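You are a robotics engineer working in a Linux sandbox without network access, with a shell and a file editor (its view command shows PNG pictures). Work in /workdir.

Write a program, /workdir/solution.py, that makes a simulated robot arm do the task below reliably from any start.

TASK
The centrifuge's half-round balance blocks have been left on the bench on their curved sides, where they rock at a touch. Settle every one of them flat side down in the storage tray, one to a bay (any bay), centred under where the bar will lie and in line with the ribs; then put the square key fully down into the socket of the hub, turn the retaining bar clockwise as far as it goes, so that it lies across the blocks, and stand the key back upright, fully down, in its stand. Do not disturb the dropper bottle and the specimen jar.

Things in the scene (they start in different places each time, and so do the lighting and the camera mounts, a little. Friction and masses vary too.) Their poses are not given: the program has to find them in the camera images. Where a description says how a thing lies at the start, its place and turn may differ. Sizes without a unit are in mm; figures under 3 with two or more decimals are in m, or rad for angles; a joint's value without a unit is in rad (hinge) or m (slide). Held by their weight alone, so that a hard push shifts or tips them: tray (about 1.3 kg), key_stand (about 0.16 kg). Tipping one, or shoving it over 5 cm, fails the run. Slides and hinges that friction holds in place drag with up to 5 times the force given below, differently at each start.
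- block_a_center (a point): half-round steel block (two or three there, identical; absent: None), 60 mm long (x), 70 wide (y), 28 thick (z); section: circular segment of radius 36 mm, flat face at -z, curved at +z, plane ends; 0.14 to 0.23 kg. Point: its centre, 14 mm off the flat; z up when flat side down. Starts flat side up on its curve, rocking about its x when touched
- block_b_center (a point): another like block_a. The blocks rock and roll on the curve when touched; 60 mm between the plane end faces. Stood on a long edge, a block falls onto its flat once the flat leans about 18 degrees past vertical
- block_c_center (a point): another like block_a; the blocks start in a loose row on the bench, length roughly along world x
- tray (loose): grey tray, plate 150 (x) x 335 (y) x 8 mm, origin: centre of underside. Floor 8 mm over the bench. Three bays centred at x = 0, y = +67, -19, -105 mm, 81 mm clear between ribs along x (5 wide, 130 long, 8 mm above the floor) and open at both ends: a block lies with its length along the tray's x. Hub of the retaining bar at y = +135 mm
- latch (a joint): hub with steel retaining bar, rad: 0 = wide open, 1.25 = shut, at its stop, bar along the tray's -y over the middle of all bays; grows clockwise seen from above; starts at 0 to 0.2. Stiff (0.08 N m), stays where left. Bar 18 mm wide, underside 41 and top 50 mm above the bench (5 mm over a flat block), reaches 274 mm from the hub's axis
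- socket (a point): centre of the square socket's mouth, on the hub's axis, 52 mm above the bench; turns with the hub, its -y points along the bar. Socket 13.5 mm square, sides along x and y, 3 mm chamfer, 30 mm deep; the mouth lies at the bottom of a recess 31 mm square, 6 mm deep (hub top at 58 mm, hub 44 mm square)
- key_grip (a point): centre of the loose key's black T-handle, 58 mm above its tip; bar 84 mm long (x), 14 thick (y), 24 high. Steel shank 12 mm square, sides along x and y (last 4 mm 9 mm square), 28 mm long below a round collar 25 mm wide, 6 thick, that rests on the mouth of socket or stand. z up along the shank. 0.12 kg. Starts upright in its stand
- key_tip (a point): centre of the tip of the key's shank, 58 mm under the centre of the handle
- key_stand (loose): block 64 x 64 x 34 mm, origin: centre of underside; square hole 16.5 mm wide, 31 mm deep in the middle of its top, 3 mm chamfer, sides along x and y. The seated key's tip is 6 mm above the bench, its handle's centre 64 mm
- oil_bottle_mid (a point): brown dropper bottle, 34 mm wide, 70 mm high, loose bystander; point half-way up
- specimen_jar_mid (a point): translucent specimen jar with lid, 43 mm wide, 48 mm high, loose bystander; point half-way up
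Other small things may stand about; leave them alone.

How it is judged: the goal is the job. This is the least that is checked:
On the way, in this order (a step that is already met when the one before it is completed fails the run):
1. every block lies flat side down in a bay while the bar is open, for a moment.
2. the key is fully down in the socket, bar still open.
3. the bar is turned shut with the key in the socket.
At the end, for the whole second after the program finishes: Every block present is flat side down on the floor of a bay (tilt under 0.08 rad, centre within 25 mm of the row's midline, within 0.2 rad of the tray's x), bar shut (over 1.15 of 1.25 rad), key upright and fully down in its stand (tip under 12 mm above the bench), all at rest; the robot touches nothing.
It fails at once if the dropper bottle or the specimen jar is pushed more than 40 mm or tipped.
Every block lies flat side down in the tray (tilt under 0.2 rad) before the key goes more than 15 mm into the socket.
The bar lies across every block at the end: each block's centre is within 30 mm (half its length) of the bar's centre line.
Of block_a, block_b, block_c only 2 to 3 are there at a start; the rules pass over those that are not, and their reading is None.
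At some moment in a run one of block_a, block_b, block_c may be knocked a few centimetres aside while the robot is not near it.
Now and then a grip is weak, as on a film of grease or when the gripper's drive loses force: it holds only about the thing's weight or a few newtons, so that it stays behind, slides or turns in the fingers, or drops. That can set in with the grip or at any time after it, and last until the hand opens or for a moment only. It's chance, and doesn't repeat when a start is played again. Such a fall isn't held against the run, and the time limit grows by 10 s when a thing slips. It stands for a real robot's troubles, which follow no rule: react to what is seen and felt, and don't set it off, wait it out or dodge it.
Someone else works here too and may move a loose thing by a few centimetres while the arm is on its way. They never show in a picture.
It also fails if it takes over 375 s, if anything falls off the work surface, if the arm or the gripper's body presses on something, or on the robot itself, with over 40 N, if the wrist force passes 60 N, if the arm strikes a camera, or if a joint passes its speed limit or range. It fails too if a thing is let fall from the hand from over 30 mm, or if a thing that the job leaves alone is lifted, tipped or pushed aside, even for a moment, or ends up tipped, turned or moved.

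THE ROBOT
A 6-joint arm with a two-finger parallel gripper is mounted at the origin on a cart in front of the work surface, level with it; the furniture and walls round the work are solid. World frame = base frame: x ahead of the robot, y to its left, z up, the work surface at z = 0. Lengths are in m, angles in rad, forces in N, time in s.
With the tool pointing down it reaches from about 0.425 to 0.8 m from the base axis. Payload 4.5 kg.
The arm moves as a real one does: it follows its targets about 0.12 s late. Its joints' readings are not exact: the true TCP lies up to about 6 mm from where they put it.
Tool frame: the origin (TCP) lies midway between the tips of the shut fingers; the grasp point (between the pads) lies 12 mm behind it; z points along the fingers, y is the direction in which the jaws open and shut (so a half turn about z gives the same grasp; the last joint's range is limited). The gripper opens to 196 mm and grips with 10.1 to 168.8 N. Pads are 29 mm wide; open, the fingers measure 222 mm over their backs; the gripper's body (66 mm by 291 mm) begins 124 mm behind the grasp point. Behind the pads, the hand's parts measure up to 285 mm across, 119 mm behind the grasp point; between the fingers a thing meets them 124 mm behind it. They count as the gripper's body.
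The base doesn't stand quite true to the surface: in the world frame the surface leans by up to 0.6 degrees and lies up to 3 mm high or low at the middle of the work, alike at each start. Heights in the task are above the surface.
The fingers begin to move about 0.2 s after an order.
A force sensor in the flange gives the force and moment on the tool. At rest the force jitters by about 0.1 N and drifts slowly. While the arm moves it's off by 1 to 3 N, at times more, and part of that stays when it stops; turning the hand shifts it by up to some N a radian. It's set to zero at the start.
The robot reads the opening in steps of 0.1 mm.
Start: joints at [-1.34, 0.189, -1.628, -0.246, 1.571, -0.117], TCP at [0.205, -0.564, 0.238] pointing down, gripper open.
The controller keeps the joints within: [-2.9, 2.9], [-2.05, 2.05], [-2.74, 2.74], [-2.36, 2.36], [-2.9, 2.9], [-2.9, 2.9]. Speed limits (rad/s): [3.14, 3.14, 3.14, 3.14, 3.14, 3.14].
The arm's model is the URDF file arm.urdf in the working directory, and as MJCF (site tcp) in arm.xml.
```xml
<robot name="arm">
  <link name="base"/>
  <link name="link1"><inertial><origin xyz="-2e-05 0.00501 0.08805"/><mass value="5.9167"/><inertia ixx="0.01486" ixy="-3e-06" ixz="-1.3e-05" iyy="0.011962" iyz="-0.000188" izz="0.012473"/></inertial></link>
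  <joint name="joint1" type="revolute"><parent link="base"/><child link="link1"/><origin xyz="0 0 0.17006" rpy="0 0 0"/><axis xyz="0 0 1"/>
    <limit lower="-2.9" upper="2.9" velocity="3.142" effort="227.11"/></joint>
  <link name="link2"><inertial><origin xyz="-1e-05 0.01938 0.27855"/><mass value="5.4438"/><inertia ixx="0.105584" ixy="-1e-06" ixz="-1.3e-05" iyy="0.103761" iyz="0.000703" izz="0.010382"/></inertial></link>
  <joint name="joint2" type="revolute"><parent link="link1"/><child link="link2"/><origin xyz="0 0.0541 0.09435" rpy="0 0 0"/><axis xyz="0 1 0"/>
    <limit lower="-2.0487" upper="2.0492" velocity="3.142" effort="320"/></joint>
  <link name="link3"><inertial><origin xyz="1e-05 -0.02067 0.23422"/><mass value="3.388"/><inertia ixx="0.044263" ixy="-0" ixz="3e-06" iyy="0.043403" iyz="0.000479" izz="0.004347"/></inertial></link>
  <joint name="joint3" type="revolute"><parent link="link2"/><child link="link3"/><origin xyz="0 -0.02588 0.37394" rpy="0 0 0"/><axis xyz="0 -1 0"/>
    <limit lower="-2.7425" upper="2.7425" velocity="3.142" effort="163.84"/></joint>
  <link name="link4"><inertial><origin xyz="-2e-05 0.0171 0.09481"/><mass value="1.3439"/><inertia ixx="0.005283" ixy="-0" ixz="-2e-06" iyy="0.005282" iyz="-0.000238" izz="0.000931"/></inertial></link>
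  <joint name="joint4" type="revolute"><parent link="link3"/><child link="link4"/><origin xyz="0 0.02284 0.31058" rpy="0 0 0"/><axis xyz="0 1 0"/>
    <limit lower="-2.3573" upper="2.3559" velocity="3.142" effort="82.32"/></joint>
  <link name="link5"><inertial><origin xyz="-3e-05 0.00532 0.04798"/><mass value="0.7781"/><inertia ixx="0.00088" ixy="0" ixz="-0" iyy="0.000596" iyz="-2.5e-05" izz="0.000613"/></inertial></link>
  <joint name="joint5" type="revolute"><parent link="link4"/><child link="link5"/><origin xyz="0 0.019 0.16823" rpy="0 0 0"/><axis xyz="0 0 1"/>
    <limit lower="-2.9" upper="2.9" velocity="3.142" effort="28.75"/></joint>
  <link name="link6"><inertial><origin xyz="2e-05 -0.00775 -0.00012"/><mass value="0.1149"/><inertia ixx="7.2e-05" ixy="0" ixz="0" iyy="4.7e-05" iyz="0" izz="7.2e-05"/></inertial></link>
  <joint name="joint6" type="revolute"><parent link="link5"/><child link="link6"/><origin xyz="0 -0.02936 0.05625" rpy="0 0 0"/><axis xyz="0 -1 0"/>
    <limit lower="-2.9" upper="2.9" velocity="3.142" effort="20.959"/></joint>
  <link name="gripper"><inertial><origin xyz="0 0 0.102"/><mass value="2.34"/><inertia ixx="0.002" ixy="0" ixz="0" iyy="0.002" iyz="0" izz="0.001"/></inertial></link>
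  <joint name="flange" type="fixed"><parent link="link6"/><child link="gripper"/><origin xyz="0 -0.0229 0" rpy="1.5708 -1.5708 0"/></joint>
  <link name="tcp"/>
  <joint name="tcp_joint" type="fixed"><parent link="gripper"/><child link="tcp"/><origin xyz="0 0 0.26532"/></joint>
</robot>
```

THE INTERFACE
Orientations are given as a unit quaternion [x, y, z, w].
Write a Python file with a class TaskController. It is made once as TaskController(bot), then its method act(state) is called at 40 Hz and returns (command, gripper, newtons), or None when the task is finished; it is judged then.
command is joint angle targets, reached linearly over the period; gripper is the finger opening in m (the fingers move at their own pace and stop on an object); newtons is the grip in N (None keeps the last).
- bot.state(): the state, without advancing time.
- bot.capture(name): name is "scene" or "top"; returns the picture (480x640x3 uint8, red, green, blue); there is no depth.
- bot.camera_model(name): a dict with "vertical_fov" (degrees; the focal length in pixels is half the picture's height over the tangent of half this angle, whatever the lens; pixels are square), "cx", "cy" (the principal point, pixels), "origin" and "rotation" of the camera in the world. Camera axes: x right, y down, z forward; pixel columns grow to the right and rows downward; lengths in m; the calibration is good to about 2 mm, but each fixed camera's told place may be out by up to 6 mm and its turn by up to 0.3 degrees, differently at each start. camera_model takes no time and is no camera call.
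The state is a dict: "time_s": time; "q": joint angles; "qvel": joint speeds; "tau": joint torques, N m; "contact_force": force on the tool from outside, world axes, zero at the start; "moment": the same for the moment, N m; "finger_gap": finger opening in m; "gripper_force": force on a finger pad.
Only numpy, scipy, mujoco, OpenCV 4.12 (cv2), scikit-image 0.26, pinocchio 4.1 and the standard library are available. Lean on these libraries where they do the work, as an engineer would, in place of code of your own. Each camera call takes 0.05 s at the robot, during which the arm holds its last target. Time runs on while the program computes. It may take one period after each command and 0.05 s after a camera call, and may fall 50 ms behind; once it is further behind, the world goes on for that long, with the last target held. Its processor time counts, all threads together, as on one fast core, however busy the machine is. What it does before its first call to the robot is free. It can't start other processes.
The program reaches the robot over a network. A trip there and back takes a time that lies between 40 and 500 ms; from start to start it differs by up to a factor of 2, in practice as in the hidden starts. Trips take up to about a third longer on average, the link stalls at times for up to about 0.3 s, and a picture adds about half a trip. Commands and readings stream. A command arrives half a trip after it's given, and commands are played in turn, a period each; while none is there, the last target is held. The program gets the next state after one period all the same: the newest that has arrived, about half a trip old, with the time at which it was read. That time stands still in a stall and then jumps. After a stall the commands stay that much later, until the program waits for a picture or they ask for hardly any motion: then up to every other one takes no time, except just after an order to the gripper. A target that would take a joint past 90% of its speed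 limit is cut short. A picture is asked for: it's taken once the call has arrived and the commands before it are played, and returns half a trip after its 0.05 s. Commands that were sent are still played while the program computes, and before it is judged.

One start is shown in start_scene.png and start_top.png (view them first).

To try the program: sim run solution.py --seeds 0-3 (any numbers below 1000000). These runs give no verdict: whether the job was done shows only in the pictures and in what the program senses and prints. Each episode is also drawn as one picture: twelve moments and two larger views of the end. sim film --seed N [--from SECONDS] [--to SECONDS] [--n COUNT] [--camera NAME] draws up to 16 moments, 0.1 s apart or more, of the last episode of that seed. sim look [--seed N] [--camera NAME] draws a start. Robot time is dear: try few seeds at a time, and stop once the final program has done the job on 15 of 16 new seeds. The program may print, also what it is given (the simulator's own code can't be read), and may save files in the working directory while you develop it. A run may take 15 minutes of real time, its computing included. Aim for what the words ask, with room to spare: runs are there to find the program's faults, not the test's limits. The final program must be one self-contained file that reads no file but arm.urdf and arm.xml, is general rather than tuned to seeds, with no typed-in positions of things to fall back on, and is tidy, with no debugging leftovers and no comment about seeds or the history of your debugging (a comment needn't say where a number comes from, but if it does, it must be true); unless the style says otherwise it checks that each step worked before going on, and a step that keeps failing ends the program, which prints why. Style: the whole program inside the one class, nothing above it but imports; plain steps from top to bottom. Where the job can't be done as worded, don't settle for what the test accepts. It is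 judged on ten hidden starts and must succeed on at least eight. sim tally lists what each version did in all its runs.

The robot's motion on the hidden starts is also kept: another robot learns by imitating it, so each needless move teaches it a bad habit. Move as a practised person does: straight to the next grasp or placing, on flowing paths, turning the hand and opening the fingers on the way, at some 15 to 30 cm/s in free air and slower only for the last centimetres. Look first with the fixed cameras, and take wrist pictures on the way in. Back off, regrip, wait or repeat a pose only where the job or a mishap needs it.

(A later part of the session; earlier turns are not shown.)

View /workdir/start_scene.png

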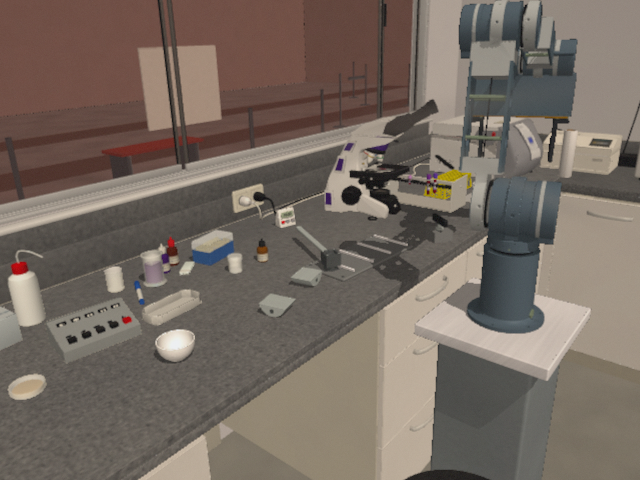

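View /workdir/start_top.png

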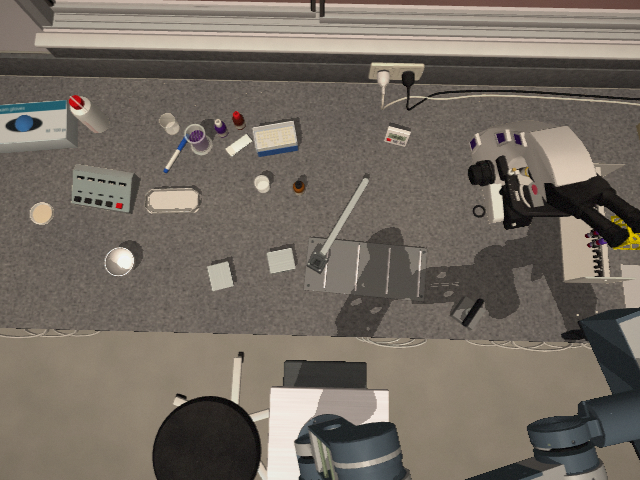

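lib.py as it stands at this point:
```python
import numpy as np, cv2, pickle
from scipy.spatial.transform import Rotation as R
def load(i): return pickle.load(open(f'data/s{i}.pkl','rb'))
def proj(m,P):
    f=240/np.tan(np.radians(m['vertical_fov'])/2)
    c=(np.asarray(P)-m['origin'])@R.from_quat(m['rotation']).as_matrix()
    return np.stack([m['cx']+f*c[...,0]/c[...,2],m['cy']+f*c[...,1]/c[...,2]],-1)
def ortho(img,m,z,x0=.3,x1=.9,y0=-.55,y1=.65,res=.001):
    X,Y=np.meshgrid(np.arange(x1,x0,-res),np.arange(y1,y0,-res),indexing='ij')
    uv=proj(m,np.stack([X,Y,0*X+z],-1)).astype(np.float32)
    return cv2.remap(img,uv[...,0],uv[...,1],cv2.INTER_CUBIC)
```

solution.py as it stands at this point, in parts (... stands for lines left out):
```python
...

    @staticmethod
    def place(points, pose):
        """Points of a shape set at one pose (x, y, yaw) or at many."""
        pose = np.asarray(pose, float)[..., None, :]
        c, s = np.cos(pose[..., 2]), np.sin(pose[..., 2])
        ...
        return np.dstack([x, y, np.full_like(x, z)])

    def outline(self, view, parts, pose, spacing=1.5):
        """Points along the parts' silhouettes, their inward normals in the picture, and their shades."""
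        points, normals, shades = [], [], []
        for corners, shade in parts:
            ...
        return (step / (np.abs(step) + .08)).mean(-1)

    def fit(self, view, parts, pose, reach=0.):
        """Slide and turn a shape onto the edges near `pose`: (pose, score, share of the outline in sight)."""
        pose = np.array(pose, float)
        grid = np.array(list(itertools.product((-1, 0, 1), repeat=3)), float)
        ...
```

```bash
cd /workdir; cat > solution.py <<'E'
import itertools
from types import SimpleNamespace

import cv2
import mujoco
import numpy as np
from scipy import ndimage
from scipy.spatial.transform import Rotation


class TaskController:
    """Turns the balance blocks over, stows them, shuts the bar with the key and puts the key back.

    The steps are generators that yield once per control period. Things are placed in the world as the
    top camera sees it, by (x, y, yaw). The arm is stiff, so whatever is set down is held lightly and
    gives way in the fingers.
    """

    PERIOD = .025
    UP = np.array([0., 0., 1.])
    JOINT_LIMITS = np.array([2.9, 2.05, 2.74, 2.36, 2.9, 2.9]) - .08
    JOINT_SPEEDS = np.array([1.1, 1.1, 1.3, 1.5, 1.5, 1.9])
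    AREA, CELL = (.29, .92, -.62, .70), .003    # the part of the bench that is mapped, and its grid
    BAYS = (-.105, -.019, .066)                 # along the tray; the last keeps 1 mm off the hub's corner
    HUB, SHUT = (0., .135, 0.), 1.25
    BLOCK, HANDLE = .060, .014                  # widths between the fingers
    FIRM, LIGHT = 30., 10.1                     # grips for carrying and for setting down
    GOOD_FIT = {"flat up": .62, "flat down": .36, "tray": .36, "key": .6, "stand": .36}

    class Mishap(Exception):
        """A step did not work; it is tried again after a fresh look."""

    class GiveUp(Exception):
        """The job cannot be finished."""

    def __init__(self, bot):
        cv2.setNumThreads(1)
        self.model = mujoco.MjModel.from_xml_path("arm.xml")
        self.data = mujoco.MjData(self.model)
        self.make_shapes()
        # Errors of the joint readings, the top camera's place and its turn, with their covariance.
        self.errors = np.zeros(12)
        self.doubt = np.diag(np.r_[[.003] * 6, [.004] * 3, [.003] * 3] ** 2)
        self.offset = np.zeros(3)
        self.held = None
        self.bot = bot
        self.state = bot.state()
        self.q, self.gap, self.force = np.array(self.state["q"]), self.state["finger_gap"], self.FIRM
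        self.home = self.q.copy()
        self.script = self.job()

    def act(self, state):
        self.state = state
        if next(self.script, "done") == "done":
            return None
        return self.q, self.gap, self.force

    # ---------------------------------------------------------------- the job

    def job(self):
        try:
            self.first_survey()
            yield from self.insist(self.stow_blocks, 8)
            yield from self.insist(self.shut_bar, 5)
            yield from self.insist(self.return_key, 5)
            print("Done: the blocks are under the bar and the key is in its stand.")
        except self.GiveUp as why:
            print("Stopped:", why)

    def insist(self, step, tries):
        """Do a step; after a mishap move out of the camera's way, find everything anew and do it again."""
        for attempt in range(tries):
            try:
                if attempt:
                    yield from self.step_aside()
                    self.survey(self.look("top"))
                return (yield from step())
            except self.Mishap as mishap:
                print(f"{step.__name__}: {mishap}")
        raise self.GiveUp(f"{step.__name__} failed {tries} times")

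    def stow_blocks(self):
        for _ in range(3 * len(self.blocks)):
            if any(block.lost for block in self.blocks):
                raise self.Mishap("a block is no longer where it was")
            waiting = [block for block in self.blocks if not self.stowed(block)]
            if not waiting:
                return
            if self.held:
                block = self.held
            else:
                block = self.next_block(waiting)
                if block.kind == "flat up":
                    yield from self.turn_over(block)
                else:
                    yield from self.hover_over(block, .045, block.pose[2], .09)
                yield from self.pick_up(block)
            yield from self.set_in_bay(block)
        raise self.Mishap("the blocks do not stay in their bays")

    def turn_over(self, block):
        """Take a block by its ends with the hand leaning one way, and lay it down leaning the other way."""
        plan = self.plan_turn(block)
        for _ in range(4):
            if plan is None:
                raise self.Mishap("there is no room to turn a block over")
            yield from self.glide(self.route(plan.hover, gap=plan.gap))
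            yield from self.look_again(block)
            plan = self.plan_turn(block)
            if plan and np.abs(plan.hover - self.q).max() < .12:
                break
        else:
            raise self.Mishap("the block does not stay put")
        yield from self.glide(self.line(plan.pick, .11, gap=plan.gap))
        yield from self.grip(block, self.BLOCK)

        # The low edge meets the bench on the last stretch, and the block rolls on over it in the fingers.
        yield from self.glide(self.route(plan.land), self.line(plan.rest, .05, plan.land, force=self.LIGHT))
        yield from self.release(plan.gap)
        block.kind, block.pose, block.floor = "flat down", plan.site, 0.
        yield from self.wait(.15)
        top = self.look("top")
        self.measure_hand(top)
        if not self.track(top, block) or block.kind != "flat down":
            raise self.Mishap("the block did not fall onto its flat")

    def pick_up(self, block):
        """Bring the open hand upright round a block that lies flat side down, and grip its ends."""
        grasp = self.upright(block.pose, block.floor + .011, block.pose[2], np.pi)
        yield from self.glide(self.line(grasp, .12, arch=.006))
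        yield from self.grip(block, self.BLOCK)
        block.hold = .011

    def set_in_bay(self, block):
        taken = [self.place_in_tray(other)[1] for other in self.blocks if other is not block]
        free = [y for y in self.BAYS if all(abs(y - at) > .06 for at in taken)]
        if not free:
            raise self.Mishap("no bay is free")

        def over_bay(height, aside=0.):
            spot = self.place([(0, free[0] + aside, 0)], self.tray.pose)[0]
            return self.upright(spot, .008 + block.hold + height, self.tray.pose[2], np.pi)

        aside = -.008 * (free[0] == self.BAYS[-1])
        yield from self.travel_to(self.tray, lambda: over_bay(.062, aside))
        near, low = over_bay(.028, aside), over_bay(.010)
        yield from self.glide(self.line(near, .15), self.line(low, .08, near, force=self.LIGHT),
                              self.line(over_bay(-.002), .03, low))
        yield from self.release(.084)
        block.kind, block.floor, block.bias = "flat down", .008, self.tray.bias
        block.pose = np.r_[self.place([(0, free[0], 0)], self.tray.pose)[0, :2], self.tray.pose[2]]

    def shut_bar(self):
        while self.key.floor == 0 or self.held:
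            if not self.held:
                yield from self.stow_blocks()
                yield from self.hover_over(self.key, .092, self.key.pose[2] + np.pi / 2, .05)
                if not all(map(self.stowed, self.blocks)):
                    continue
                yield from self.take_key()
            yield from self.travel_to(self.tray, lambda: self.key_over(self.socket(), .075, self.SHUT + .45))
            if not all(map(self.stowed, self.blocks)):
                yield from self.return_key()
                continue
            yield from self.insert_key(self.socket(), mouth=.052, spare=self.SHUT + .45)
            break
        else:
            yield from self.hover_over(self.key, .110, self.key.pose[2] + np.pi / 2, .05)
            yield from self.take_key()
        yield from self.turn_key()

    def take_key(self):
        grasp = self.upright(self.key.pose, self.key.floor + .058, self.key.pose[2] + np.pi / 2, np.pi)
        yield from self.glide(self.line(grasp, .08))
        yield from self.grip(self.key, self.HANDLE)
        self.key.hold = .052

    def key_over(self, hole, height, spare=0.):
        """Joints that hold the key's tip at a height over a square hole."""
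        return self.upright(hole, height + self.key.hold, hole[2], np.pi / 2, spare)

    def insert_key(self, hole, mouth, spare=0.):
        """Feel the key down into a hole; where its tip stands on the rim, try round about."""
        start = self.key_over(hole, mouth + .004, spare)
        yield from self.glide(self.line(start, .05, force=self.LIGHT + 2))
        centre, turn = self.tcp(start)
        for angle in (None, 0, 3, 1.5, 4.5, .8, 3.9, 2.4, 5.5):
            if angle is not None:
                tip = self.tcp(self.state["q"])[0] + .004 * self.UP
                above = self.solve(tip, turn, self.q)
                tip[:2] = centre[:2] + .007 * np.array([np.cos(angle), np.sin(angle)])
                yield from self.glide(self.line(above, .03), self.line(self.solve(tip, turn, above), .03, above))
            depth = yield from self.feel_down(mouth, .010 if angle is None else .004)
            print("depth", depth, self.tcp(self.q)[0] - centre)
            if depth > .018:
                self.key.hold = self.tcp(self.state["q"])[0][2] - (mouth - .028)
                return
        raise self.Mishap("the key does not go in")

    def feel_down(self, mouth, pace):
        """Lower the key, giving way sideways, until it stops; returns its tip's depth under the mouth."""
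        yield from self.wait(.1)
        tip, turn = self.tcp(self.q)
        rest = np.array(self.state["contact_force"])
        push, stalled, speed, touch = np.zeros(3), 0, 0., None
        while stalled < 20:
            self.check_grip()
            push += .5 * (self.state["contact_force"] - rest - push)
            depth = mouth + self.key.hold - tip[2]
            if depth > .036:
                raise self.Mishap("the key met nothing where it should come to rest")
            sideways = np.hypot(*push[:2])
            tip[:2] += push[:2] * max(0., 1 - 2 / max(sideways, 1e-6)) * .0005 * self.PERIOD
            if push[2] > 6:
                speed, touch = 0., touch or self.tcp(self.state["q"])[0][2]
                stalled += 1 if depth < .022 else 5
            else:
                speed += .3 * ((.025 if .008 < depth < .022 else pace) - speed)
                stalled, touch = 0, None
            tip[2] -= speed * self.PERIOD
            self.q = self.solve(tip, turn, self.q)
            yield
        depth = mouth + self.key.hold - touch
        self.key.hold -= touch - self.tcp(self.state["q"])[0][2]
        return depth

    def turn_key(self):
        """Turn clockwise until the bar's stop is felt, then ease back so that the key comes free."""
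        tip, turn = self.tcp(self.q)
        self.force = 25.
        ease = self.solve(np.r_[tip[:2], self.tcp(self.state["q"])[0][2] - .0003], turn, self.q)
        start, togo = ease[5], self.tray.bar
        yield from self.glide(self.line(ease, .02))
        torques, speed = [], 0.
        rest = self.state["moment"][2]
        while True:
            self.check_grip()
            turned = self.state["q"][5] - start
            torque = self.state["moment"][2] - rest
            if turned < togo - .05:
                torques.append(torque)
            drag = np.median(torques[-12:]) if torques else 0.
            if torque > drag + .15 and turned > togo - .05 or self.state["finger_gap"] > self.HANDLE + .002:
                break
            if self.q[5] - start > togo + .4:
                break
            speed = np.clip(4 * (togo + .08 - (self.q[5] - start)), .15, min(speed + .08, .9))
            self.q = self.q + np.r_[np.zeros(5), speed * self.PERIOD]
            yield
        print("turned", turned, "togo", togo, "drag", drag, torque, self.state["finger_gap"])
        yield from self.glide(SimpleNamespace(path=[self.q, np.r_[self.q[:5], start + turned - .12]], speed=1, gap=None, force=self.FIRM))
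        top = self.look("top")
        self.tray.bar = 0.
        self.find_bar(top)
        print("bar", self.tray.bar)
        self.refresh(top)
        if self.tray.bar > .06:
            raise self.Mishap("the bar is not shut")

    def return_key(self):
        if not self.held:
            if self.key.floor == 0:
                return
            yield from self.hover_over(self.key, .110, self.key.pose[2] + np.pi / 2, .05)
            yield from self.take_key()
        yield from self.travel_to(self.stand, lambda: self.key_over(self.stand.pose, .055))
        yield from self.insert_key(self.stand.pose, mouth=.034)
        yield from self.release(.05)
        tip, turn = self.tcp(self.q)
        self.key.pose, self.key.floor = np.r_[self.stand.pose[:2], np.arctan2(turn[1, 0], turn[0, 0])], 0.
        yield from self.glide(self.line(self.solve(tip + .07 * self.UP, turn, self.q), .15))
        yield from self.look_again(self.key)

    # ---------------------------------------------------------------- parts of steps

    def hover_over(self, thing, height, yaw, gap):
        turn = yaw - thing.pose[2]
        yield from self.travel_to(
            thing, lambda: self.upright(thing.pose, thing.floor + height, thing.pose[2] + turn, np.pi), gap)

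    def travel_to(self, thing, goal, gap=None):
        """Go to a pose over a thing and look again from there; follow the thing if it has been moved."""
        for _ in range(4):
            before = thing.pose
            yield from self.glide(self.route(goal(), gap=gap))
            yield from self.look_again(thing)
            if np.hypot(*(thing.pose - before)[:2]) < .008 and abs(thing.pose[2] - before[2]) < .1:
                return
        raise self.Mishap(f"the {thing.kind} does not stay put")

    def step_aside(self):
        """Swing the arm out of the top camera's picture of the bench, to the nearer side."""
        goal = self.home.copy()
        goal[0] = np.copysign(goal[0], self.q[0])
        goal[5] = self.q[5]
        if np.abs(goal - self.q).max() > .01:
            yield from self.glide(self.route(goal), careful=False)
        yield from self.wait(.2)

    def grip(self, thing, width):
        self.gap, self.force = width - .012, self.FIRM
        for _ in range(60):
            yield
            if self.state["gripper_force"] > self.FIRM / 2 or self.state["finger_gap"] < width - .004:
                break
        if abs(self.state["finger_gap"] - width) > .004:
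            yield from self.release(width + .035)
            raise self.Mishap(f"the fingers did not close on the {thing.kind} as they should")
        self.held, thing.width = thing, width

    def check_grip(self):
        if self.held and self.state["finger_gap"] < self.held.width - .004:
            kind, self.held = self.held.kind, None
            raise self.Mishap(f"the {kind} slipped out of the fingers")

    def release(self, gap):
        self.gap, self.held, before = gap, None, self.state["finger_gap"]
        for _ in range(60):
            yield
            if self.state["finger_gap"] > min(before + .005, gap - .002):
                return
        raise self.Mishap("the fingers do not open")

    def socket(self):
        return np.r_[self.place([self.HUB], self.tray.pose)[0, :2], self.tray.pose[2] + self.tray.bar]

    def place_in_tray(self, block):
        """A block's place and turn in the tray's frame; far away if it is not on the tray."""
        x, y, _ = self.place([np.r_[(block.pose - self.tray.pose)[:2], 0]], (0, 0, -self.tray.pose[2]))[0]
        on_tray = abs(x) < .085 and abs(y) < .175
        return x, y if on_tray else np.inf, self.wrap(block.pose[2] - self.tray.pose[2], np.pi)

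    def stowed(self, block):
        x, y, yaw = self.place_in_tray(block)
        return (block.kind == "flat down" and block is not self.held and not block.lost
                and abs(x) < .012 and abs(yaw) < .1 and min(abs(y - bay) for bay in self.BAYS) < .0055)

    def next_block(self, waiting):
        """The block nearest the tray among those that can be handled now."""
        for block in sorted(waiting, key=lambda b: np.hypot(*(b.pose - self.tray.pose)[:2])):
            if block.kind == "flat down" or self.plan_turn(block):
                return block
        raise self.Mishap("there is no room to turn a block over")

    # ---------------------------------------------------------------- where things are

    @staticmethod
    def thing(kind, pose):
        # floor: height of what it stands on; bias: its pose in the scene camera less that in the top camera.
        return SimpleNamespace(kind=kind, pose=pose, floor=0., bias=np.zeros(3), lost=False, hold=0.)

    def things(self):
        return [thing for thing in (self.tray, self.stand, self.key, *self.blocks) if thing is not self.held]

    def parts(self, thing):
        parts = [(corners + thing.floor * self.UP, shade) for corners, shade in self.shapes[thing.kind]]
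        if thing is self.tray:
            parts += [(self.place(corners, (*self.HUB[:2], thing.bar)), shade) for corners, shade in self.shapes["hub"]]
        return parts

    def first_survey(self):
        top, scene = self.look("top"), self.look("scene")
        self.tray, self.stand, self.key = (self.thing(kind, None) for kind in ("tray", "stand", "key"))
        self.find_tray(top)
        self.find_key(top)
        self.blocks = [self.thing("flat up", pose) for pose, score, _ in self.search(top, "flat up", 5)
                       if score > self.GOOD_FIT["flat up"] and np.hypot(*pose[:2]) < .8][:3]
        if len(self.blocks) < 2:
            raise self.GiveUp("fewer than two blocks are in sight")
        self.clutter = np.zeros(self.bench_grid(0.).shape[:2], np.float32)
        self.map_clutter(top)
        self.first_clutter = self.clutter.copy()
        for thing in (self.tray, self.key, *self.blocks):
            thing.bias = self.fit(scene, self.parts(thing), thing.pose, .045)[0] - thing.pose
        self.stand.bias = self.key.bias

    def survey(self, top):
        self.find_tray(top)
        self.find_key(top)
        self.find_blocks(top)
        self.map_clutter(top)

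    def find_tray(self, top):
        found = self.search(top, "tray", 3, np.radians(np.arange(-33, 34, 3)))
        self.tray.pose, self.tray.lost = found[0][0], False
        self.find_bar(top)
        self.tray.pose, score, _ = self.fit(top, self.parts(self.tray), self.tray.pose)
        if score < self.GOOD_FIT["tray"]:
            raise self.Mishap("the tray is not in sight")

    def find_bar(self, top):
        """The bar's angle from shut."""
        hub = self.place([self.HUB], self.tray.pose)[0]
        angles = np.arange(-.03, self.SHUT + .05, .005)
        scores = []
        for chunk in np.array_split(angles, 9):
            poses = np.array([(hub[0], hub[1], self.tray.pose[2] + a) for a in chunk])
            points, normals, shades = self.outline(top, self.shapes["hub"], poses[len(poses) // 2])
            scores.append(self.edge_scores(top, self.place(points, poses), normals, shades))
        self.tray.bar = angles[np.concatenate(scores).argmax()]

    def find_key(self, top):
        found = [(pose, score + self.fit(top, self.shapes["stand"], pose)[1])
                 for pose, score, _ in self.search(top, "key", 4) if np.hypot(*pose[:2]) < .8]
        self.key.pose = max(found, key=lambda f: f[1])[0]
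        self.stand.pose = self.key.pose.copy()

    def find_blocks(self, top):
        raise self.GiveUp("todo")

    def look_again(self, thing):
        """From close by, make sure of a thing's place, and of all else that the top camera sees."""
        yield from self.wait(.1)
        top = self.look("top")
        self.measure_hand(top)
        if not any(thing is seen for seen in self.refresh(top)) and not thing.lost:
            pose, score, seen = self.fit(self.look("scene"), self.parts(thing), thing.pose + thing.bias, .045)
            print("scene", thing.kind, pose - thing.bias - thing.pose, score, seen)
            thing.lost = seen > .4 and np.hypot(*(pose - thing.bias - thing.pose)[:2]) > .012
        if thing.lost:
            raise self.Mishap(f"the {thing.kind} is no longer where it was")

    def refresh(self, top):
        seen = [thing for thing in self.things() if self.track(top, thing)]
        self.map_clutter(top)
        return seen

    def track(self, top, thing):
        """Update a thing's pose if the arm leaves enough of it in sight."""
        if thing is self.stand and self.key.floor == 0 and self.held is not self.key:
            thing.pose = self.key.pose
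            return False
        pose, score, seen = self.fit(top, self.parts(thing), thing.pose, .04)
        if seen < (.35 if thing is self.tray else .7):
            return False
        print("   track", thing.kind, (pose - thing.pose) * 1e3, "%.2f %.2f" % (score, seen))
        thing.lost = score < self.GOOD_FIT[thing.kind]
        if not thing.lost:
            thing.pose = pose
        return not thing.lost

    def map_clutter(self, top):
        """Heights to keep clear of: whatever is neither bench, shadow nor a known thing; big things count as tall."""
        pixels = self.project(top, self.bench_grid(.02))
        seen = self.sample(top.free, pixels) > .99
        colour = cv2.GaussianBlur(self.sample(top.image, pixels).astype(np.float32), (0, 0), .8) + 5
        red, green, blue = np.log(colour / np.median(colour[::4, ::4][seen[::4, ::4]], 0)).transpose(2, 0, 1)
        odd = (green > .27) | (green < -1.) | (np.abs(red - blue) > .3)
        odd &= cv2.dilate(self.known_heights(self.things()), np.ones((11, 11))) == 0
        odd = np.where(seen, odd, self.clutter > 0).astype(np.uint8)
        _, labels, stats, _ = cv2.connectedComponentsWithStats(cv2.morphologyEx(odd, cv2.MORPH_CLOSE, np.ones((3, 3))))
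        area = stats[:, cv2.CC_STAT_AREA] * self.CELL ** 2
        heights = np.select([area > .02, area > 6e-5], [.35, .075]).astype(np.float32)
        heights[0] = 0
        self.clutter = heights[labels]

    def known_heights(self, things):
        solids = [(corners, thing.pose) for thing in things for corners, _ in self.parts(thing)]
        solids.append((self.box((-.075, .075), (-.1675, .1675), [.008]), self.tray.pose))
        heights = np.zeros_like(self.clutter)
        for corners, pose in sorted(solids, key=lambda solid: solid[0][:, 2].max()):
            ring = cv2.convexHull(self.cells(self.place(corners, pose))[:, ::-1].astype(np.int32))
            cv2.fillConvexPoly(heights, ring, corners[:, 2].max())
        return heights

    def measure_hand(self, top):
        """See where the hand really is, and refine the errors between arm and camera (a Kalman step)."""
        upright = self.tcp(self.q)[1][2, 2] < -.95
        parts = [(self.box((-.031, .031), (-.139, .139), [0.]), 1)] if upright else \
            [(finger, -1) for finger in self.fingers(.18)]
        parts = [(self.on_link(7, corners), shade) for corners, shade in parts]
        centre = np.vstack([corners for corners, _ in parts]).mean(0)
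        rows = self.error_rows(self.q, centre)
        view = SimpleNamespace(**{**vars(top), "free": top.free_of_arm, "slope": top.all_slopes})
        parts = [(corners - centre * (1, 1, 0), shade) for corners, shade in parts]
        pose, score, seen = self.fit(view, parts, np.r_[centre[:2] + rows @ self.errors, 0], .012, turn=False)
        surprise = pose[:2] - centre[:2] - rows @ self.errors
        spread = np.linalg.inv(rows @ self.doubt @ rows.T + .001 ** 2 * np.eye(2))
        print("   hand", upright, (pose[:2] - centre[:2]) * 1e3, surprise * 1e3, "%.2f %.2f" % (score, seen))
        if score > .45 and seen > (.3 if upright else .7) and surprise @ spread @ surprise < 25:
            gain = self.doubt @ rows.T @ spread
            self.errors = self.errors + gain @ surprise
            self.doubt = self.doubt - gain @ rows @ self.doubt
        self.offset[:2] = self.error_rows(self.q, self.tcp(self.q)[0]) @ self.errors

    def error_rows(self, q, point):
        """How far each error shifts a point of the hand in the top camera's world, in x and y."""
        self.tcp(q)
        mujoco.mj_comPos(self.model, self.data)
        jacobian = np.zeros((3, 6))
        mujoco.mj_jac(self.model, self.data, jacobian, None, point, 7)
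        ray = point - self.top_origin
        return np.c_[np.eye(2), -ray[:2] / ray[2]] @ np.c_[jacobian, np.eye(3), np.cross(ray, np.eye(3))]

    # ---------------------------------------------------------------- shapes and pictures

    @staticmethod
    def box(x, y, z):
        return np.array(list(itertools.product(x, y, z)), float)

    def make_shapes(self):
        """Convex parts as (corners, shade): 1 is brighter than its surroundings, -1 darker, 0 either."""
        box = self.box
        arc = np.linspace(-1.347, 1.347, 9)
        dome = np.array([(x, .036 * np.sin(a), .036 * np.cos(a) - .008) for x in (-.03, .03) for a in arc])
        self.shapes = {
            "flat up": [(box((-.03, .03), (-.035, .035), [.028]), 1)],
            "flat down": [(dome, 1)],
            "tray": [(box((-.065, .065), (y - .0025, y + .0025), (.011, .016)), 1) for y in (.110, .024, -.062, -.148)],
            "hub": [(box((-.022, .022), (-.022, .022), (.008, .058)), -1),
                    (box((-.009, .009), (-.274, -.022), [.050]), 1)],
            "key": [(box((-.042, .042), (-.007, .007), (.054, .074)), -1)],
            "stand": [(box((-.032, .032), (-.032, .032), (0, .034)), 0)]}
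        self.links = {
            1: box((-.08, .08), (-.08, .08), (-.17, .17)),
            2: box((-.07, .07), (-.06, .09), (-.07, .44)),
            3: box((-.052, .052), (-.09, .03), (-.05, .36)),
            4: box((-.04, .04), (-.02, .058), (-.045, .2)),
            5: box((-.033, .033), (-.055, .045), (.02, .09)),
            7: box((-.035, .035), (-.147, .147), (0, .135))}

    def fingers(self, start):
        """The fingers in the gripper's frame, from `start` to their tips."""
        half = self.state["finger_gap"] / 2
        return [self.box((-.0145, .0145), (side * half, side * (half + .013)), (start, .2653)) for side in (1, -1)]

    def on_link(self, link, points):
        return points @ self.data.xmat[link].reshape(3, 3).T + self.data.xpos[link]

    @staticmethod
    def place(points, pose):
        """Points of a shape set at one pose (x, y, yaw) or at many."""
        pose = np.asarray(pose, float)[..., None, :]
        c, s = np.cos(pose[..., 2]), np.sin(pose[..., 2])
        x, y, z = np.asarray(points, float).T
        return np.stack(np.broadcast_arrays(pose[..., 0] + c * x - s * y, pose[..., 1] + s * x + c * y, z), -1)

    def look(self, name):
        """A picture with its camera, its relative brightness slopes and a mask of what the robot leaves free."""
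        image, camera = self.bot.capture(name), self.bot.camera_model(name)
        view = SimpleNamespace(
            image=image, origin=np.array(camera["origin"]), axes=Rotation.from_quat(camera["rotation"]).as_matrix(),
            focal=240 / np.tan(np.radians(camera["vertical_fov"]) / 2), centre=np.array([camera["cx"], camera["cy"]]))
        if name == "top":
            self.top_origin = view.origin
        view.grey = cv2.GaussianBlur(cv2.cvtColor(image.astype(np.float32), cv2.COLOR_RGB2GRAY), (0, 0), .6)
        level = 32 * (cv2.blur(view.grey, (5, 5)) + 10)
        view.all_slopes = cv2.merge([cv2.Scharr(view.grey, -1, *axis) / level for axis in ((1, 0), (0, 1))])
        self.tcp(self.q)
        hand = [self.links[7], *self.fingers(.13)]
        if self.held:
            hand.append(self.box((-.042, .042), np.array([-.5, .5]) * self.held.width, (.24, .27 + self.held.hold)))
        view.free_of_arm = self.mask(view, [self.on_link(link, self.links[link]) for link in range(1, 6)])
        view.free = view.free_of_arm * self.mask(view, [self.on_link(7, corners) + self.offset for corners in hand])
        view.slope = view.all_slopes * view.free[..., None]
        return view

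    def mask(self, view, solids):
        free = np.ones((480, 640), np.float32)
        for corners in solids:
            cv2.fillConvexPoly(free, cv2.convexHull(np.rint(self.project(view, corners)).astype(np.int32)), 0)
        return cv2.erode(free, np.ones((5, 5)))

    @staticmethod
    def project(view, points):
        local = (points - view.origin) @ view.axes
        return (view.centre + view.focal * local[..., :2] / local[..., 2:]).astype(np.float32)

    @staticmethod
    def sample(layer, pixels):
        return cv2.remap(layer, pixels, None, cv2.INTER_LINEAR)

    def bench_grid(self, z):
        x0, x1, y0, y1 = self.AREA
        x, y = np.meshgrid(np.arange(x0, x1, self.CELL), np.arange(y0, y1, self.CELL), indexing="ij")
        return np.dstack([x, y, np.full_like(x, z)])

    def cells(self, points):
        return np.rint((points[..., :2] - self.AREA[::2]) / self.CELL).astype(int)

    def outline(self, view, parts, pose):
        """Points along the parts' silhouettes, their inward normals in the picture, and their shades."""
        points, normals, shades = [], [], []
        for corners, shade in parts:
            pixels = self.project(view, self.place(corners, pose))
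            ring = cv2.convexHull(pixels, returnPoints=False)[:, 0]
            for a, b in zip(ring, np.roll(ring, -1)):
                along = pixels[b] - pixels[a]
                length = np.hypot(*along)
                count = int(length / 1.5 + .5)
                points.append(corners[a] + np.outer((np.arange(count) + .5) / max(count, 1), corners[b] - corners[a]))
                normals += [np.array([-along[1], along[0]]) / max(length, 1e-6)] * count
                shades += [shade] * count
        return np.vstack(points), np.array(normals), np.array(shades)

    def edge_scores(self, view, points, normals, shades):
        """How well each set of outline points (sets x points x 3) lies on edges of the picture, up to 1."""
        step = np.einsum("spi,pi->sp", self.sample(view.slope, self.project(view, points)), normals)
        step = np.where(shades == 0, np.abs(step), step * shades)
        return (step / (np.abs(step) + .08)).mean(-1)

    def fit(self, view, parts, pose, reach=0., turn=True):
        """Slide and turn a shape onto the edges near `pose`: (pose, score, share of the outline in sight)."""
        pose = np.array(pose, float)
        moves = self.box((0, -1, 1), (0, -1, 1), (0, -1, 1) if turn else [0])
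        for steps in ((.002, .002), (.001, .0005, .00025)):
            points, normals, shades = self.outline(view, parts, pose)
            seen = self.sample(view.free, self.project(view, self.place(points, pose)[None]))[0] > .99
            if seen.sum() < 12:
                return pose, 0., 0.
            points, normals, shades = points[seen], normals[seen], shades[seen]
            if reach:
                span, few = np.arange(-round(reach / .003), reach / .003 + .5) * .003, slice(0, None, len(points) // 60 + 1)
                poses = pose + self.box(span, span, [0])
                pose = poses[self.edge_scores(view, self.place(points[few], poses), normals[few], shades[few]).argmax()]
                reach = 0.
            for step in steps:
                for _ in range(5):
                    poses = pose + moves * step * (1, 1, 1 / np.hypot(*points[:, :2].T).max())
                    scores = self.edge_scores(view, self.place(points, poses), normals, shades)
                    pose = poses[scores.argmax()]
                    if scores.argmax() == 0:
                        break
        return pose, scores.max(), seen.mean()

    def search(self, view, kind, count, yaws=np.radians(np.arange(0, 180, 10))):
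        """The best `count` matches of a shape anywhere on the bench, each fitted, best first."""
        parts = self.shapes[kind]
        corners = np.vstack([corners for corners, _ in parts])
        grid = self.bench_grid(corners[:, 2].mean())
        pixels = self.project(view, grid)
        slopes = np.gradient(cv2.GaussianBlur(np.log(self.sample(view.grey, pixels) + 10), (0, 0), .7))
        slopes = slopes * self.sample(view.free, pixels) / (np.hypot(*slopes) + .08)
        matches = []
        for yaw in yaws:
            half = (np.abs(self.place(corners, (0, 0, yaw))[:, :2]).max(0) / self.CELL).astype(int) + 3
            stencil = np.zeros(4 * (2 * half + 1), np.float32)
            for part, shade in parts:
                cells = 4 * (self.place(part, (0, 0, yaw))[:, :2] / self.CELL + half) + 2
                cv2.fillConvexPoly(stencil, cv2.convexHull(cells[:, ::-1].astype(np.int32)), shade)
            edges = np.gradient(cv2.resize(stencil, None, fx=.25, fy=.25, interpolation=cv2.INTER_AREA))
            matches.append(sum(cv2.filter2D(slope, -1, edge, borderType=cv2.BORDER_CONSTANT)
                               for slope, edge in zip(slopes, edges)) / np.hypot(*edges).sum())
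        matches = np.array(matches)
        best = matches.max(0)
        peaks = sorted(np.argwhere((best == cv2.dilate(best, np.ones((21, 21)))) & (best > 0)), key=lambda c: -best[*c])
        found = [self.fit(view, parts, (*grid[i, j, :2], yaws[matches[:, i, j].argmax()])) for i, j in peaks[:count]]
        return sorted(found, key=lambda match: -match[1])

    # ---------------------------------------------------------------- planning

    def obstacles(self, margin, without=None):
        heights = np.maximum(self.clutter, self.known_heights([t for t in self.things() if t is not without]))
        size = 2 * round(margin / self.CELL) + 1
        return np.pad(cv2.dilate(heights, cv2.getStructuringElement(cv2.MORPH_ELLIPSE, (size, size))), 1)

    def hand_points(self, gap):
        """Points on the fingers, the gripper's body, the wrist and what is held, in the tool frame."""
        box, span = self.box, np.linspace
        points = [box((-.0145, .0145), (-gap / 2 - .013, -gap / 2, gap / 2, gap / 2 + .013), -span(0, .12, 9)),
                  box((-.033, 0, .033), span(-.146, .146, 17), (-.131, -.16, -.2, -.265)),
                  box((-.045, .045), (-.045, 0, .045), (-.28, -.35))]
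        if self.held is self.key:
            points += [box(span(-.042, .042, 7), [0], [.006]), box((-.006, .006), (-.006, .006), [self.key.hold])]
        elif self.held:
            points.append(box(span(-.035, .035, 5), span(-.03, .03, 4), [.011]))
        return np.vstack(points)

    def clearance(self, heights, points, tip, turn):
        """The least height of the points over the obstacles, for one pose or for many."""
        world = points @ np.swapaxes(turn, -1, -2) + tip[..., None, :]
        cell = np.clip(self.cells(world) + 1, 0, np.array(heights.shape) - 1)
        return (world[..., 2] - heights[cell[..., 0], cell[..., 1]]).min(-1)

    def plan_turn(self, block):
        """The quickest clear way to turn a block over: how to lean at the grasp, where and how to lay it down."""
        heights = self.obstacles(.009, without=block)
        centre = np.r_[block.pose[:2], 0.]
        sites = centre + self.box(np.arange(-.15, .16, .03), np.arange(-.12, .25, .04), [0])
        sites = sites[(np.abs(np.hypot(sites[:, 0], sites[:, 1]) - .56) < .12) & (sites[:, 0] > self.AREA[0] + .1)]
        room = self.box(np.linspace(-.065, .065, 9), np.linspace(-.055, .055, 9), [0])
        detour = np.linalg.norm(sites - centre, axis=1) + .7 * np.linalg.norm(sites[:, :2] - self.tray.pose[:2], axis=1)
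        sites = sites[np.argsort(detour)]
        half_turn = np.diag([-1., -1., 1.])
        plans = []
        for yaw in block.pose[2] + np.array([0, np.pi]):
            for tilt, gap, floor in itertools.product(np.radians([55, 48, 42, 36, 30]), (.1, .084), (block.floor, .008)):
                turn = self.hand(yaw, tilt)
                tip = centre + self.lean(yaw) * (.004 - .012 * np.sin(tilt)) + self.UP * (floor + .008 + .0145 * np.sin(tilt))
                if self.clearance(heights, self.hand_points(gap), tip, turn) > .006 and self.safe(self.solve(tip, turn)):
                    break
            else:
                continue
            picks = [self.aim(tip, turn), self.aim(tip, turn @ half_turn)]
            tilt2 = min(np.radians(118) - tilt, np.radians(68))
            hand = self.hand_points(.1)
            for yaw2 in np.radians(np.arange(0, 360, 20)):
                turn2 = self.hand(yaw2, tilt2)
                near = sites[np.abs(np.sin(yaw2 - np.arctan2(sites[:, 1], sites[:, 0]))) < .5]
                near = near[self.clearance(heights, room, near, Rotation.from_euler("z", yaw2).as_matrix()) >= 0]
                tips = near - self.lean(yaw2) * (.012 * np.sin(tilt2)) + self.UP * (.008 + .0145 * np.sin(tilt2))
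                for i in np.flatnonzero(self.clearance(heights, hand, tips, turn2) > .006)[:1]:
                    # The hand leans to its own other side when it lays the block down.
                    for pick, rest in zip(picks, (self.aim(tips[i], turn2 @ half_turn), self.aim(tips[i], turn2))):
                        if self.safe(pick) and self.safe(rest) and max(abs(pick[5]), abs(rest[5])) < 2.6:
                            seconds = (np.abs(np.diff([self.q, pick, rest], axis=0)) / self.JOINT_SPEEDS).max(1).sum()
                            cost = seconds + 4 * np.linalg.norm(near[i, :2] - self.tray.pose[:2]) - 5 * (tilt + tilt2) \
                                + 2 * abs(np.sin(yaw2 - np.arctan2(near[i, 1], near[i, 0]))) + .3 * abs(pick[5] - rest[5])
                            plans.append(SimpleNamespace(cost=cost, pick=pick, rest=rest, gap=gap, site=np.r_[near[i, :2], yaw2], tilts=np.degrees([tilt, tilt2])))
        for plan in sorted(plans, key=lambda p: p.cost):
            tip, turn = self.tcp(plan.pick)
            plan.hover = self.solve(tip + .04 * self.UP - .02 * turn[:, 2], turn, plan.pick)
            tip, turn = self.tcp(plan.rest)
            plan.land = self.solve(tip - .025 * self.lean(plan.site[2]) + .024 * self.UP, turn, plan.rest)
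            level = self.solve(tip, self.hand(np.arctan2(turn[1, 1], turn[0, 1])), plan.rest)
            if self.safe(plan.hover) and self.safe(plan.land) and self.safe(level) and abs(level[5]) < 2.6:
                print("plan", plan.tilts, plan.gap, plan.site, block.pose, plan.pick[5], plan.rest[5])
                return plan
        return None

    def route(self, goal, gap=None):
        """Straight up until clear of what is near, then the lowest arch to `goal` that clears the obstacles."""
        points = np.vstack([self.hand_points(width) for width in {self.state["finger_gap"], gap or self.gap}])
        near, wide = self.obstacles(.009), self.obstacles(.033)
        (start, turn), end = self.tcp(self.q), self.tcp(goal)[0]
        rise = np.clip(.012 - self.clearance(near, points, start + self.offset, turn), 0, .08)
        start = start + rise * self.UP
        leg = self.line(self.solve(start, turn, self.q), .12)
        u = np.linspace(0, 1, 31)[:, None]
        blend = u * u * (3 - 2 * u)
        seeds = leg.path[-1] + blend * (goal - leg.path[-1])
        turns = np.array([self.tcp(q)[1] for q in seeds])
        from_ends = .2 * (np.linalg.norm(end - start) + .1 * np.abs(goal - self.q).max()) * np.c_[blend, 1 - blend]
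        best = None
        for lift in np.arange(.02, .3, .02):
            pulls = np.maximum(min(start[2], end[2]) + lift - np.array([start[2], end[2]]), (-.03, .02))
            tips = start + blend * (end - start) + self.UP * 3 * u * (1 - u) * ((1 - u) * pulls[0] + u * pulls[1])
            short = 0.
            for heights, enough in ((near, .022), (wide, .006)):
                clear = self.clearance(heights, points, tips + self.offset, turns)
                short += max(0., (np.minimum(enough, (clear[[0, -1]] - .002 + from_ends).min(1)) - clear).max())
            if best is None or short < best[0] - .01 or short == 0:
                best = short, tips
            if short == 0:
                break
        print("route %.3f %.2f %.3f" % (rise, lift, best[0]))
        path = [self.solve(*step) for step in zip(best[1], turns, seeds)]
        return [leg, SimpleNamespace(path=path, speed=.27, gap=gap, force=None)]

    def line(self, goal, speed, start=None, arch=0., gap=None, force=None):
        """A straight move of the tool to `goal`, with the finger opening or grip to take on the way."""
        path = [self.q if start is None else start]
        if goal is None:
            raise self.Mishap("a pose is out of reach")
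        (tip, turn), (end, end_turn) = self.tcp(path[0]), self.tcp(goal)
        swing = Rotation.from_matrix(end_turn @ turn.T).as_rotvec()
        count = int(np.linalg.norm(end - tip) / .01 + np.linalg.norm(swing) / .1) + 1
        for u in np.linspace(0, 1, count + 1)[1:]:
            path.append(self.solve(tip + u * (end - tip) + 4 * u * (1 - u) * arch * self.UP,
                                   Rotation.from_rotvec(u * swing).as_matrix() @ turn, path[-1]))
        return SimpleNamespace(path=path, speed=speed, gap=gap, force=force)

    # ---------------------------------------------------------------- kinematics and motion

    @staticmethod
    def wrap(angle, period=2 * np.pi):
        return (angle + period / 2) % period - period / 2

    @staticmethod
    def lean(yaw):
        return np.array([-np.sin(yaw), np.cos(yaw), 0.])

    def hand(self, yaw, tilt=0.):
        """The hand with its jaws along the heading `yaw`, leaning by `tilt` to the left of that heading."""
        c, s = np.cos(yaw), np.sin(yaw)
        across = -self.lean(yaw) * -np.cos(tilt) - self.UP * np.sin(tilt)
        return np.column_stack([across, (c, s, 0), -self.lean(yaw) * np.sin(tilt) - self.UP * np.cos(tilt)])

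    def tcp(self, q):
        self.data.qpos[:] = q
        mujoco.mj_kinematics(self.model, self.data)
        return self.data.site_xpos[0].copy(), self.data.site_xmat[0].reshape(3, 3).copy()

    def solve(self, tip, turn, seed=None):
        """Joints for a tool pose, near `seed` or else with the elbow up; None if there are none."""
        q = np.array(seed if seed is not None else [np.arctan2(tip[1], tip[0]), .3, -1.9, -.5, np.pi / 2, 0.])
        if seed is None:
            local = self.tcp(q)[1].T @ turn
            q[5] = np.arctan2(local[1, 0] - local[0, 1], local[0, 0] + local[1, 1])
        jacobian, quat, error = np.zeros((6, 6)), np.zeros(4), np.zeros(6)
        for _ in range(20):
            at, now = self.tcp(q)
            error[:3] = tip - at
            mujoco.mju_mat2Quat(quat, (turn @ now.T).ravel())
            mujoco.mju_quat2Vel(error[3:], quat, 1.)
            if np.abs(error).max() < 5e-6:
                if seed is None:
                    q[5] = self.wrap(q[5])
                return q
            mujoco.mj_comPos(self.model, self.data)
            mujoco.mj_jacSite(self.model, self.data, jacobian[:3], jacobian[3:], 0)
            step = np.linalg.solve(jacobian.T @ jacobian + 1e-5 * np.eye(6), jacobian.T @ error)
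            q = q + step * min(1., .5 / np.abs(step).max())
        return None

    def aim(self, tip, turn):
        """Joints that put the tool at a place seen by the top camera."""
        q = self.solve(tip, turn)
        return q if q is None else self.solve(tip - np.r_[self.error_rows(q, tip) @ self.errors, 0], turn, q)

    def safe(self, q):
        """Within the joints' ranges, off the singular poses, with the wrist off the bench and off the base."""
        if q is None or (np.abs(q[:5]) > self.JOINT_LIMITS[:5]).any() or np.sin(q[4]) < .3 or q[2] > -.45:
            return False
        self.tcp(q)
        return self.data.xpos[4:6, 2].min() > .135 and np.hypot(*self.data.xpos[4, :2]) > .19

    def upright(self, spot, height, yaw, period, spare=0.):
        """Joints for the upright hand over a spot, its jaws along `yaw` or the nearest equal heading."""
        options = [self.aim(np.r_[spot[:2], height], self.hand(a)) for a in yaw + np.arange(0, 6, period)]
        options = [q for q in options if q is not None and -self.JOINT_LIMITS[5] < q[5] < self.JOINT_LIMITS[5] - spare]
        if not options:
            raise self.Mishap("a place is out of reach")
        return min(options, key=lambda q: abs(q[5] - self.q[5]))

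    def glide(self, *legs, careful=True):
        """Run through the legs in one smooth move; brake if the load is lost or the hand meets something."""
        legs = [leg for item in legs for leg in (item if isinstance(item, list) else [item])]
        if any(q is None for leg in legs for q in leg.path):
            raise self.Mishap("a path is out of reach")
        path, times = [self.q], [0.]
        for leg in legs:
            leg.begins = times[-1]
            travel = np.linalg.norm(np.diff([self.tcp(q)[0] for q in leg.path], axis=0), axis=1) / leg.speed
            turning = (np.abs(np.diff(leg.path, axis=0)) / self.JOINT_SPEEDS).max(1)
            path += leg.path[1:]
            times += list(times[-1] + np.cumsum(np.maximum(travel, turning) + 1e-6))
        window = np.hanning(int(np.clip(6 + 14 * times[-1], 7, 22)))[1:-1]
        ticks = np.arange(1 - len(window), times[-1] / self.PERIOD + len(window)) * self.PERIOD
        steps = np.column_stack([np.convolve(np.interp(ticks, times, joint), window / window.sum(), "valid")
                                 for joint in np.transpose(path)])
        rest = np.array(self.state["contact_force"])
        at, rate, trouble = 0., 1., None
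        while at < len(steps) - 1 and rate > 0:
            at = min(at + rate, len(steps) - 1)
            self.q = steps[int(at)] + at % 1 * (steps[int(np.ceil(at))] - steps[int(at)])
            for leg in legs:
                if at * self.PERIOD >= leg.begins:
                    self.gap, self.force = leg.gap or self.gap, leg.force or self.force
            yield
            if careful and np.linalg.norm(self.state["contact_force"] - rest) > 35:
                self.q = np.array(self.state["q"])
                raise self.Mishap("the hand met something")
            if self.held and self.state["finger_gap"] < self.held.width - .004:
                rate -= .125
        self.check_grip()

    def wait(self, seconds):
        for _ in range(round(seconds / self.PERIOD)):
            yield
E
cat > off.py <<'E'
from lib import *; import sys,time
from solution import TaskController as T
np.set_printoptions(precision=3,suppress=True,linewidth=200)
class B:
    def __init__(s,i): s.d=load(i)
    def state(s): return dict(s.d['st'])
    def capture(s,n): return s.d[n]
    def camera_model(s,n): return s.d[n+'_m']
if __name__=='__main__':
  ims=[]
  for i in range(16):
    t=T(B(i)); t0=time.time(); t.first_survey(); t1=time.time()
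    assert np.allclose(np.linalg.det(t.hand(.3,.5)),1)
    print('seed',i,'%.2f'%(t1-t0),t.tray.pose,t.tray.bar,t.key.pose,'bias',t.tray.bias,t.key.bias,t.blocks[0].bias)
    ims.append(np.clip(t.obstacles(.009)[::-1,::-1]*2500,0,255))
    for b in t.blocks:
        t0=time.time(); p=t.plan_turn(b)
        if p is None: print('NONE',b.pose)
    print('%.3f'%(time.time()-t0))
  cv2.imwrite('o0.png',np.vstack([np.hstack(ims[j:j+4]) for j in range(0,16,4)]))
E
python3 off.py
```

```text
seed 0 0.49 [ 0.661 -0.093 -0.194] 1.0800000000000003 [ 0.469 -0.284  0.139] bias [-0.018  0.004  0.005] [-0.021  0.017 -0.07 ] [-0.014 -0.001  0.056]
plan [48. 68.] 0.1 [0.406 0.373 0.698] [0.406 0.373 1.97 ] 0.10187564194520027 2.4141038858061172
plan [55. 63.] 0.1 [0.523 0.231 0.349] [0.523 0.311 0.039] -1.6810840014297426 -0.8337689841968228
0.018
seed 1 0.47 [ 0.641 -0.087  0.178] 1.1850000000000003 [ 0.497 -0.209  2.751] bias [-0.     0.003  0.011] [ 0.002  0.007 -0.07 ] [ 0.003 -0.003  0.022]
plan [36. 68.] 0.1 [0.432 0.336 0.698] [0.522 0.456 2.607] -0.47183116021868265 -0.8261476539655934
plan [30. 68.] 0.1 [0.538 0.162 0.349] [0.538 0.242 1.565] 0.3667084022496825 -0.8674635589081792
0.028
seed 2 0.47 [ 0.528 -0.29  -0.167] 1.1300000000000001 [ 0.365 -0.342  2.49 ] bias [-0.021  0.03   0.003] [-0.023  0.037 -0.059] [-0.017  0.011  0.006]
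plan [55. 63.] 0.1 [0.504 0.285 0.349] [0.534 0.325 2.973] -1.266710210925184 -0.7302730780727038
plan [55. 63.] 0.1 [0.524 0.156 0.349] [0.524 0.156 0.327] 0.7188200304252419 2.1623533631333833
0.023
seed 3 0.48 [ 0.587 -0.125  0.031] 1.2400000000000002 [ 0.422 -0.269  0.145] bias [ 0.014 -0.007  0.005] [ 0.009 -0.002 -0.117] [0.007 0.003 0.011]
plan [55. 63.] 0.1 [0.405 0.246 3.491] [0.375 0.286 2.854] -0.3131725246295445 -2.4599129378375792
plan [48. 68.] 0.1 [0.513 0.139 0.349] [ 0.603  0.179 -0.034] -1.8235719468240226 -0.8762759499777393
0.019
seed 4 0.47 [ 0.611 -0.183 -0.168] 1.12 [ 0.43  -0.068  0.279] bias [ 0.015 -0.007  0.004] [ 0.009 -0.004 -0.029] [ 0.007 -0.002  0.05 ]
plan [48. 68.] 0.1 [0.488 0.295 0.698] [0.488 0.295 1.385] 0.29904334027147605 2.1005249249694264
plan [48. 68.] 0.1 [0.456 0.045 0.   ] [0.456 0.045 0.045] 0.8133063678453483 2.53967816524548
plan [55. 63.] 0.1 [0.616 0.075 0.   ] [0.616 0.155 2.646] 1.9384627747764132 2.3406375107482686
0.015
seed 5 0.46 [ 0.611 -0.17  -0.086] 1.2350000000000003 [ 0.439 -0.284  2.875] bias [ 0.021 -0.009  0.014] [ 0.011 -0.002 -0.112] [ 0.011 -0.001  0.034]
plan [55. 63.] 0.1 [0.563 0.086 0.   ] [0.563 0.086 2.854] 1.2970771455564956 2.4015623909924884
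plan [48. 68.] 0.1 [ 0.453 -0.021  0.   ] [0.423 0.099 2.989] 1.080493970751137 2.402232390773073
0.021
seed 6 0.45 [ 0.675 -0.115 -0.049] 1.0550000000000002 [ 0.462 -0.103  0.384] bias [ 0.017 -0.008 -0.006] [ 0.01  -0.004 -0.065] [ 0.012 -0.004  0.028]
plan [36. 68.] 0.1 [0.546 0.24  3.491] [0.576 0.28  1.616] 0.3405867619087317 0.6012968447160039
NONE [0.55  0.077 1.475]
0.018
seed 7 0.43 [ 0.608 -0.165 -0.108] 1.1900000000000002 [ 0.442 -0.215  0.482] bias [-0.011  0.005  0.007] [-0.016  0.014 -0.029] [-0.012  0.005  0.022]
plan [42. 68.] 0.1 [0.496 0.214 0.349] [0.526 0.254 2.663] -0.9650825750467362 -0.7038198897884786
plan [55. 63.] 0.1 [0.586 0.12  0.349] [0.586 0.12  2.601] 1.8717541485196172 1.9700040052511332
0.018
seed 8 0.42 [ 0.505 -0.222  0.113] 1.0800000000000003 [ 0.343 -0.294  2.461] bias [ 0.016 -0.015 -0.001] [ 0.011 -0.013 -0.018] [ 0.012 -0.007  0.039]
plan [55. 63.] 0.1 [0.402 0.244 3.491] [ 0.372  0.244 -0.011] -0.4879418161478837 -2.4666910538307154
plan [48. 68.] 0.1 [0.516 0.176 0.349] [0.516 0.176 0.889] 0.44856132794226866 2.33990420163086
0.022
seed 9 0.43 [ 0.683 -0.174  0.111] 1.1050000000000002 [ 0.434 -0.146  2.716] bias [-0.012  0.002 -0.002] [-0.015  0.008 -0.076] [-0.014  0.006  0.045]
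plan [55. 63.] 0.1 [0.497 0.02  0.   ] [0.527 0.02  2.219] -0.3095833753360031 2.332794673863816
plan [55. 63.] 0.1 [0.477 0.192 0.349] [0.477 0.192 0.073] 1.020724828173785 2.311421843317011
plan [48. 68.] 0.1 [0.605 0.205 3.491] [0.575 0.325 0.416] -2.072352127149532 0.5626611430630093
0.017
seed 10 0.44 [ 0.618 -0.198 -0.141] 1.1450000000000002 [ 0.48  -0.148 -0.018] bias [ 0.002 -0.005 -0.004] [-0.002 -0.001 -0.135] [-0.001 -0.002  0.039]
plan [55. 63.] 0.084 [0.49  0.053 0.   ] [ 0.49   0.133 -0.067] 1.0375700535341785 2.4085543579167634
plan [55. 63.] 0.1 [0.429 0.29  0.698] [ 0.429  0.29  -0.034] -1.6548862413715366 -1.0124426060937068
plan [55. 63.] 0.084 [0.622 0.072 0.349] [0.592 0.152 0.113] 0.9538171259296622 1.772299480246037
0.014
seed 11 0.44 [ 0.481 -0.301 -0.186] 1.2200000000000002 [ 0.334 -0.402  0.355] bias [0.003 0.006 0.016] [0. 0. 0.] [ 0.005  0.003 -0.034]
plan [55. 63.] 0.1 [0.475 0.206 3.491] [0.475 0.206 2.765] -0.3960786464903663 -2.5145966185802826
plan [55. 63.] 0.1 [0.598 0.191 0.   ] [0.598 0.311 0.028] -1.6591161546815059 -0.6204449815494493
0.016
seed 12 0.45 [ 0.585 -0.087 -0.128] 1.1750000000000003 [ 0.349 -0.269  0.18 ] bias [ 0.009 -0.018  0.   ] [ 0.    -0.013 -0.041] [-0.    -0.009 -0.033]
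plan [55. 63.] 0.1 [0.43  0.34  0.698] [0.43  0.34  0.867] 0.5962825883140055 2.203358727672456
plan [48. 68.] 0.1 [0.52  0.166 0.349] [0.52  0.166 1.565] 0.08718818366743486 2.312480189936922
plan [55. 63.] 0.1 [0.397 0.469 0.698] [0.547 0.429 0.061] -1.3613456157536528 -0.7439074014225504
0.013
seed 13 0.43 [ 0.62  -0.167 -0.097] 1.2350000000000003 [ 0.386 -0.174  0.425] bias [ 0.003 -0.015 -0.006] [-0.005 -0.01  -0.006] [-0.003 -0.008  0.045]
plan [55. 63.] 0.1 [0.496 0.263 0.349] [0.496 0.263 3.04 ] -1.6177157110351126 -0.7488403938941066
plan [42. 68.] 0.1 [0.404 0.332 0.698] [0.554 0.452 2.843] -0.7789834296138354 -0.7680402956640888
plan [30. 68.] 0.1 [0.463 0.054 3.142] [0.553 0.094 1.183] 0.5213778715363007 0.5045619600123712
0.025
seed 14 0.43 [ 0.495 -0.271  0.143] 1.1300000000000001 [ 0.474 -0.029  0.529] bias [-0.001  0.004  0.002] [ 0.001  0.003 -0.059] [ 0.002  0.001 -0.084]
plan [48. 68.] 0.1 [0.435 0.12  0.349] [0.435 0.16  1.233] 0.2455161020715657 2.3682760911773766
plan [55. 63.] 0.1 [0.506 0.271 3.491] [0.476 0.271 2.731] -0.3273980419343987 -2.3760815641489494
0.021
seed 15 0.42 [ 0.609 -0.167 -0.177] 1.1300000000000001 [ 0.452 -0.196  2.677] bias [-0.012  0.001 -0.004] [-0.017  0.01  -0.065] [-0.013  0.002  0.028]
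plan [55. 63.] 0.1 [0.551 0.192 0.349] [0.551 0.192 0.631] 0.5517582904399658 2.1940078113016037
plan [55. 63.] 0.1 [ 0.467 -0.025  0.   ] [0.497 0.015 1.796] -0.12889170546755846 2.254949453607579
0.015
[ WARN:0@8.331] global loadsave.cpp:1063 imwrite_ Unsupported depth image for selected encoder is fallbacked to CV_8U.
```

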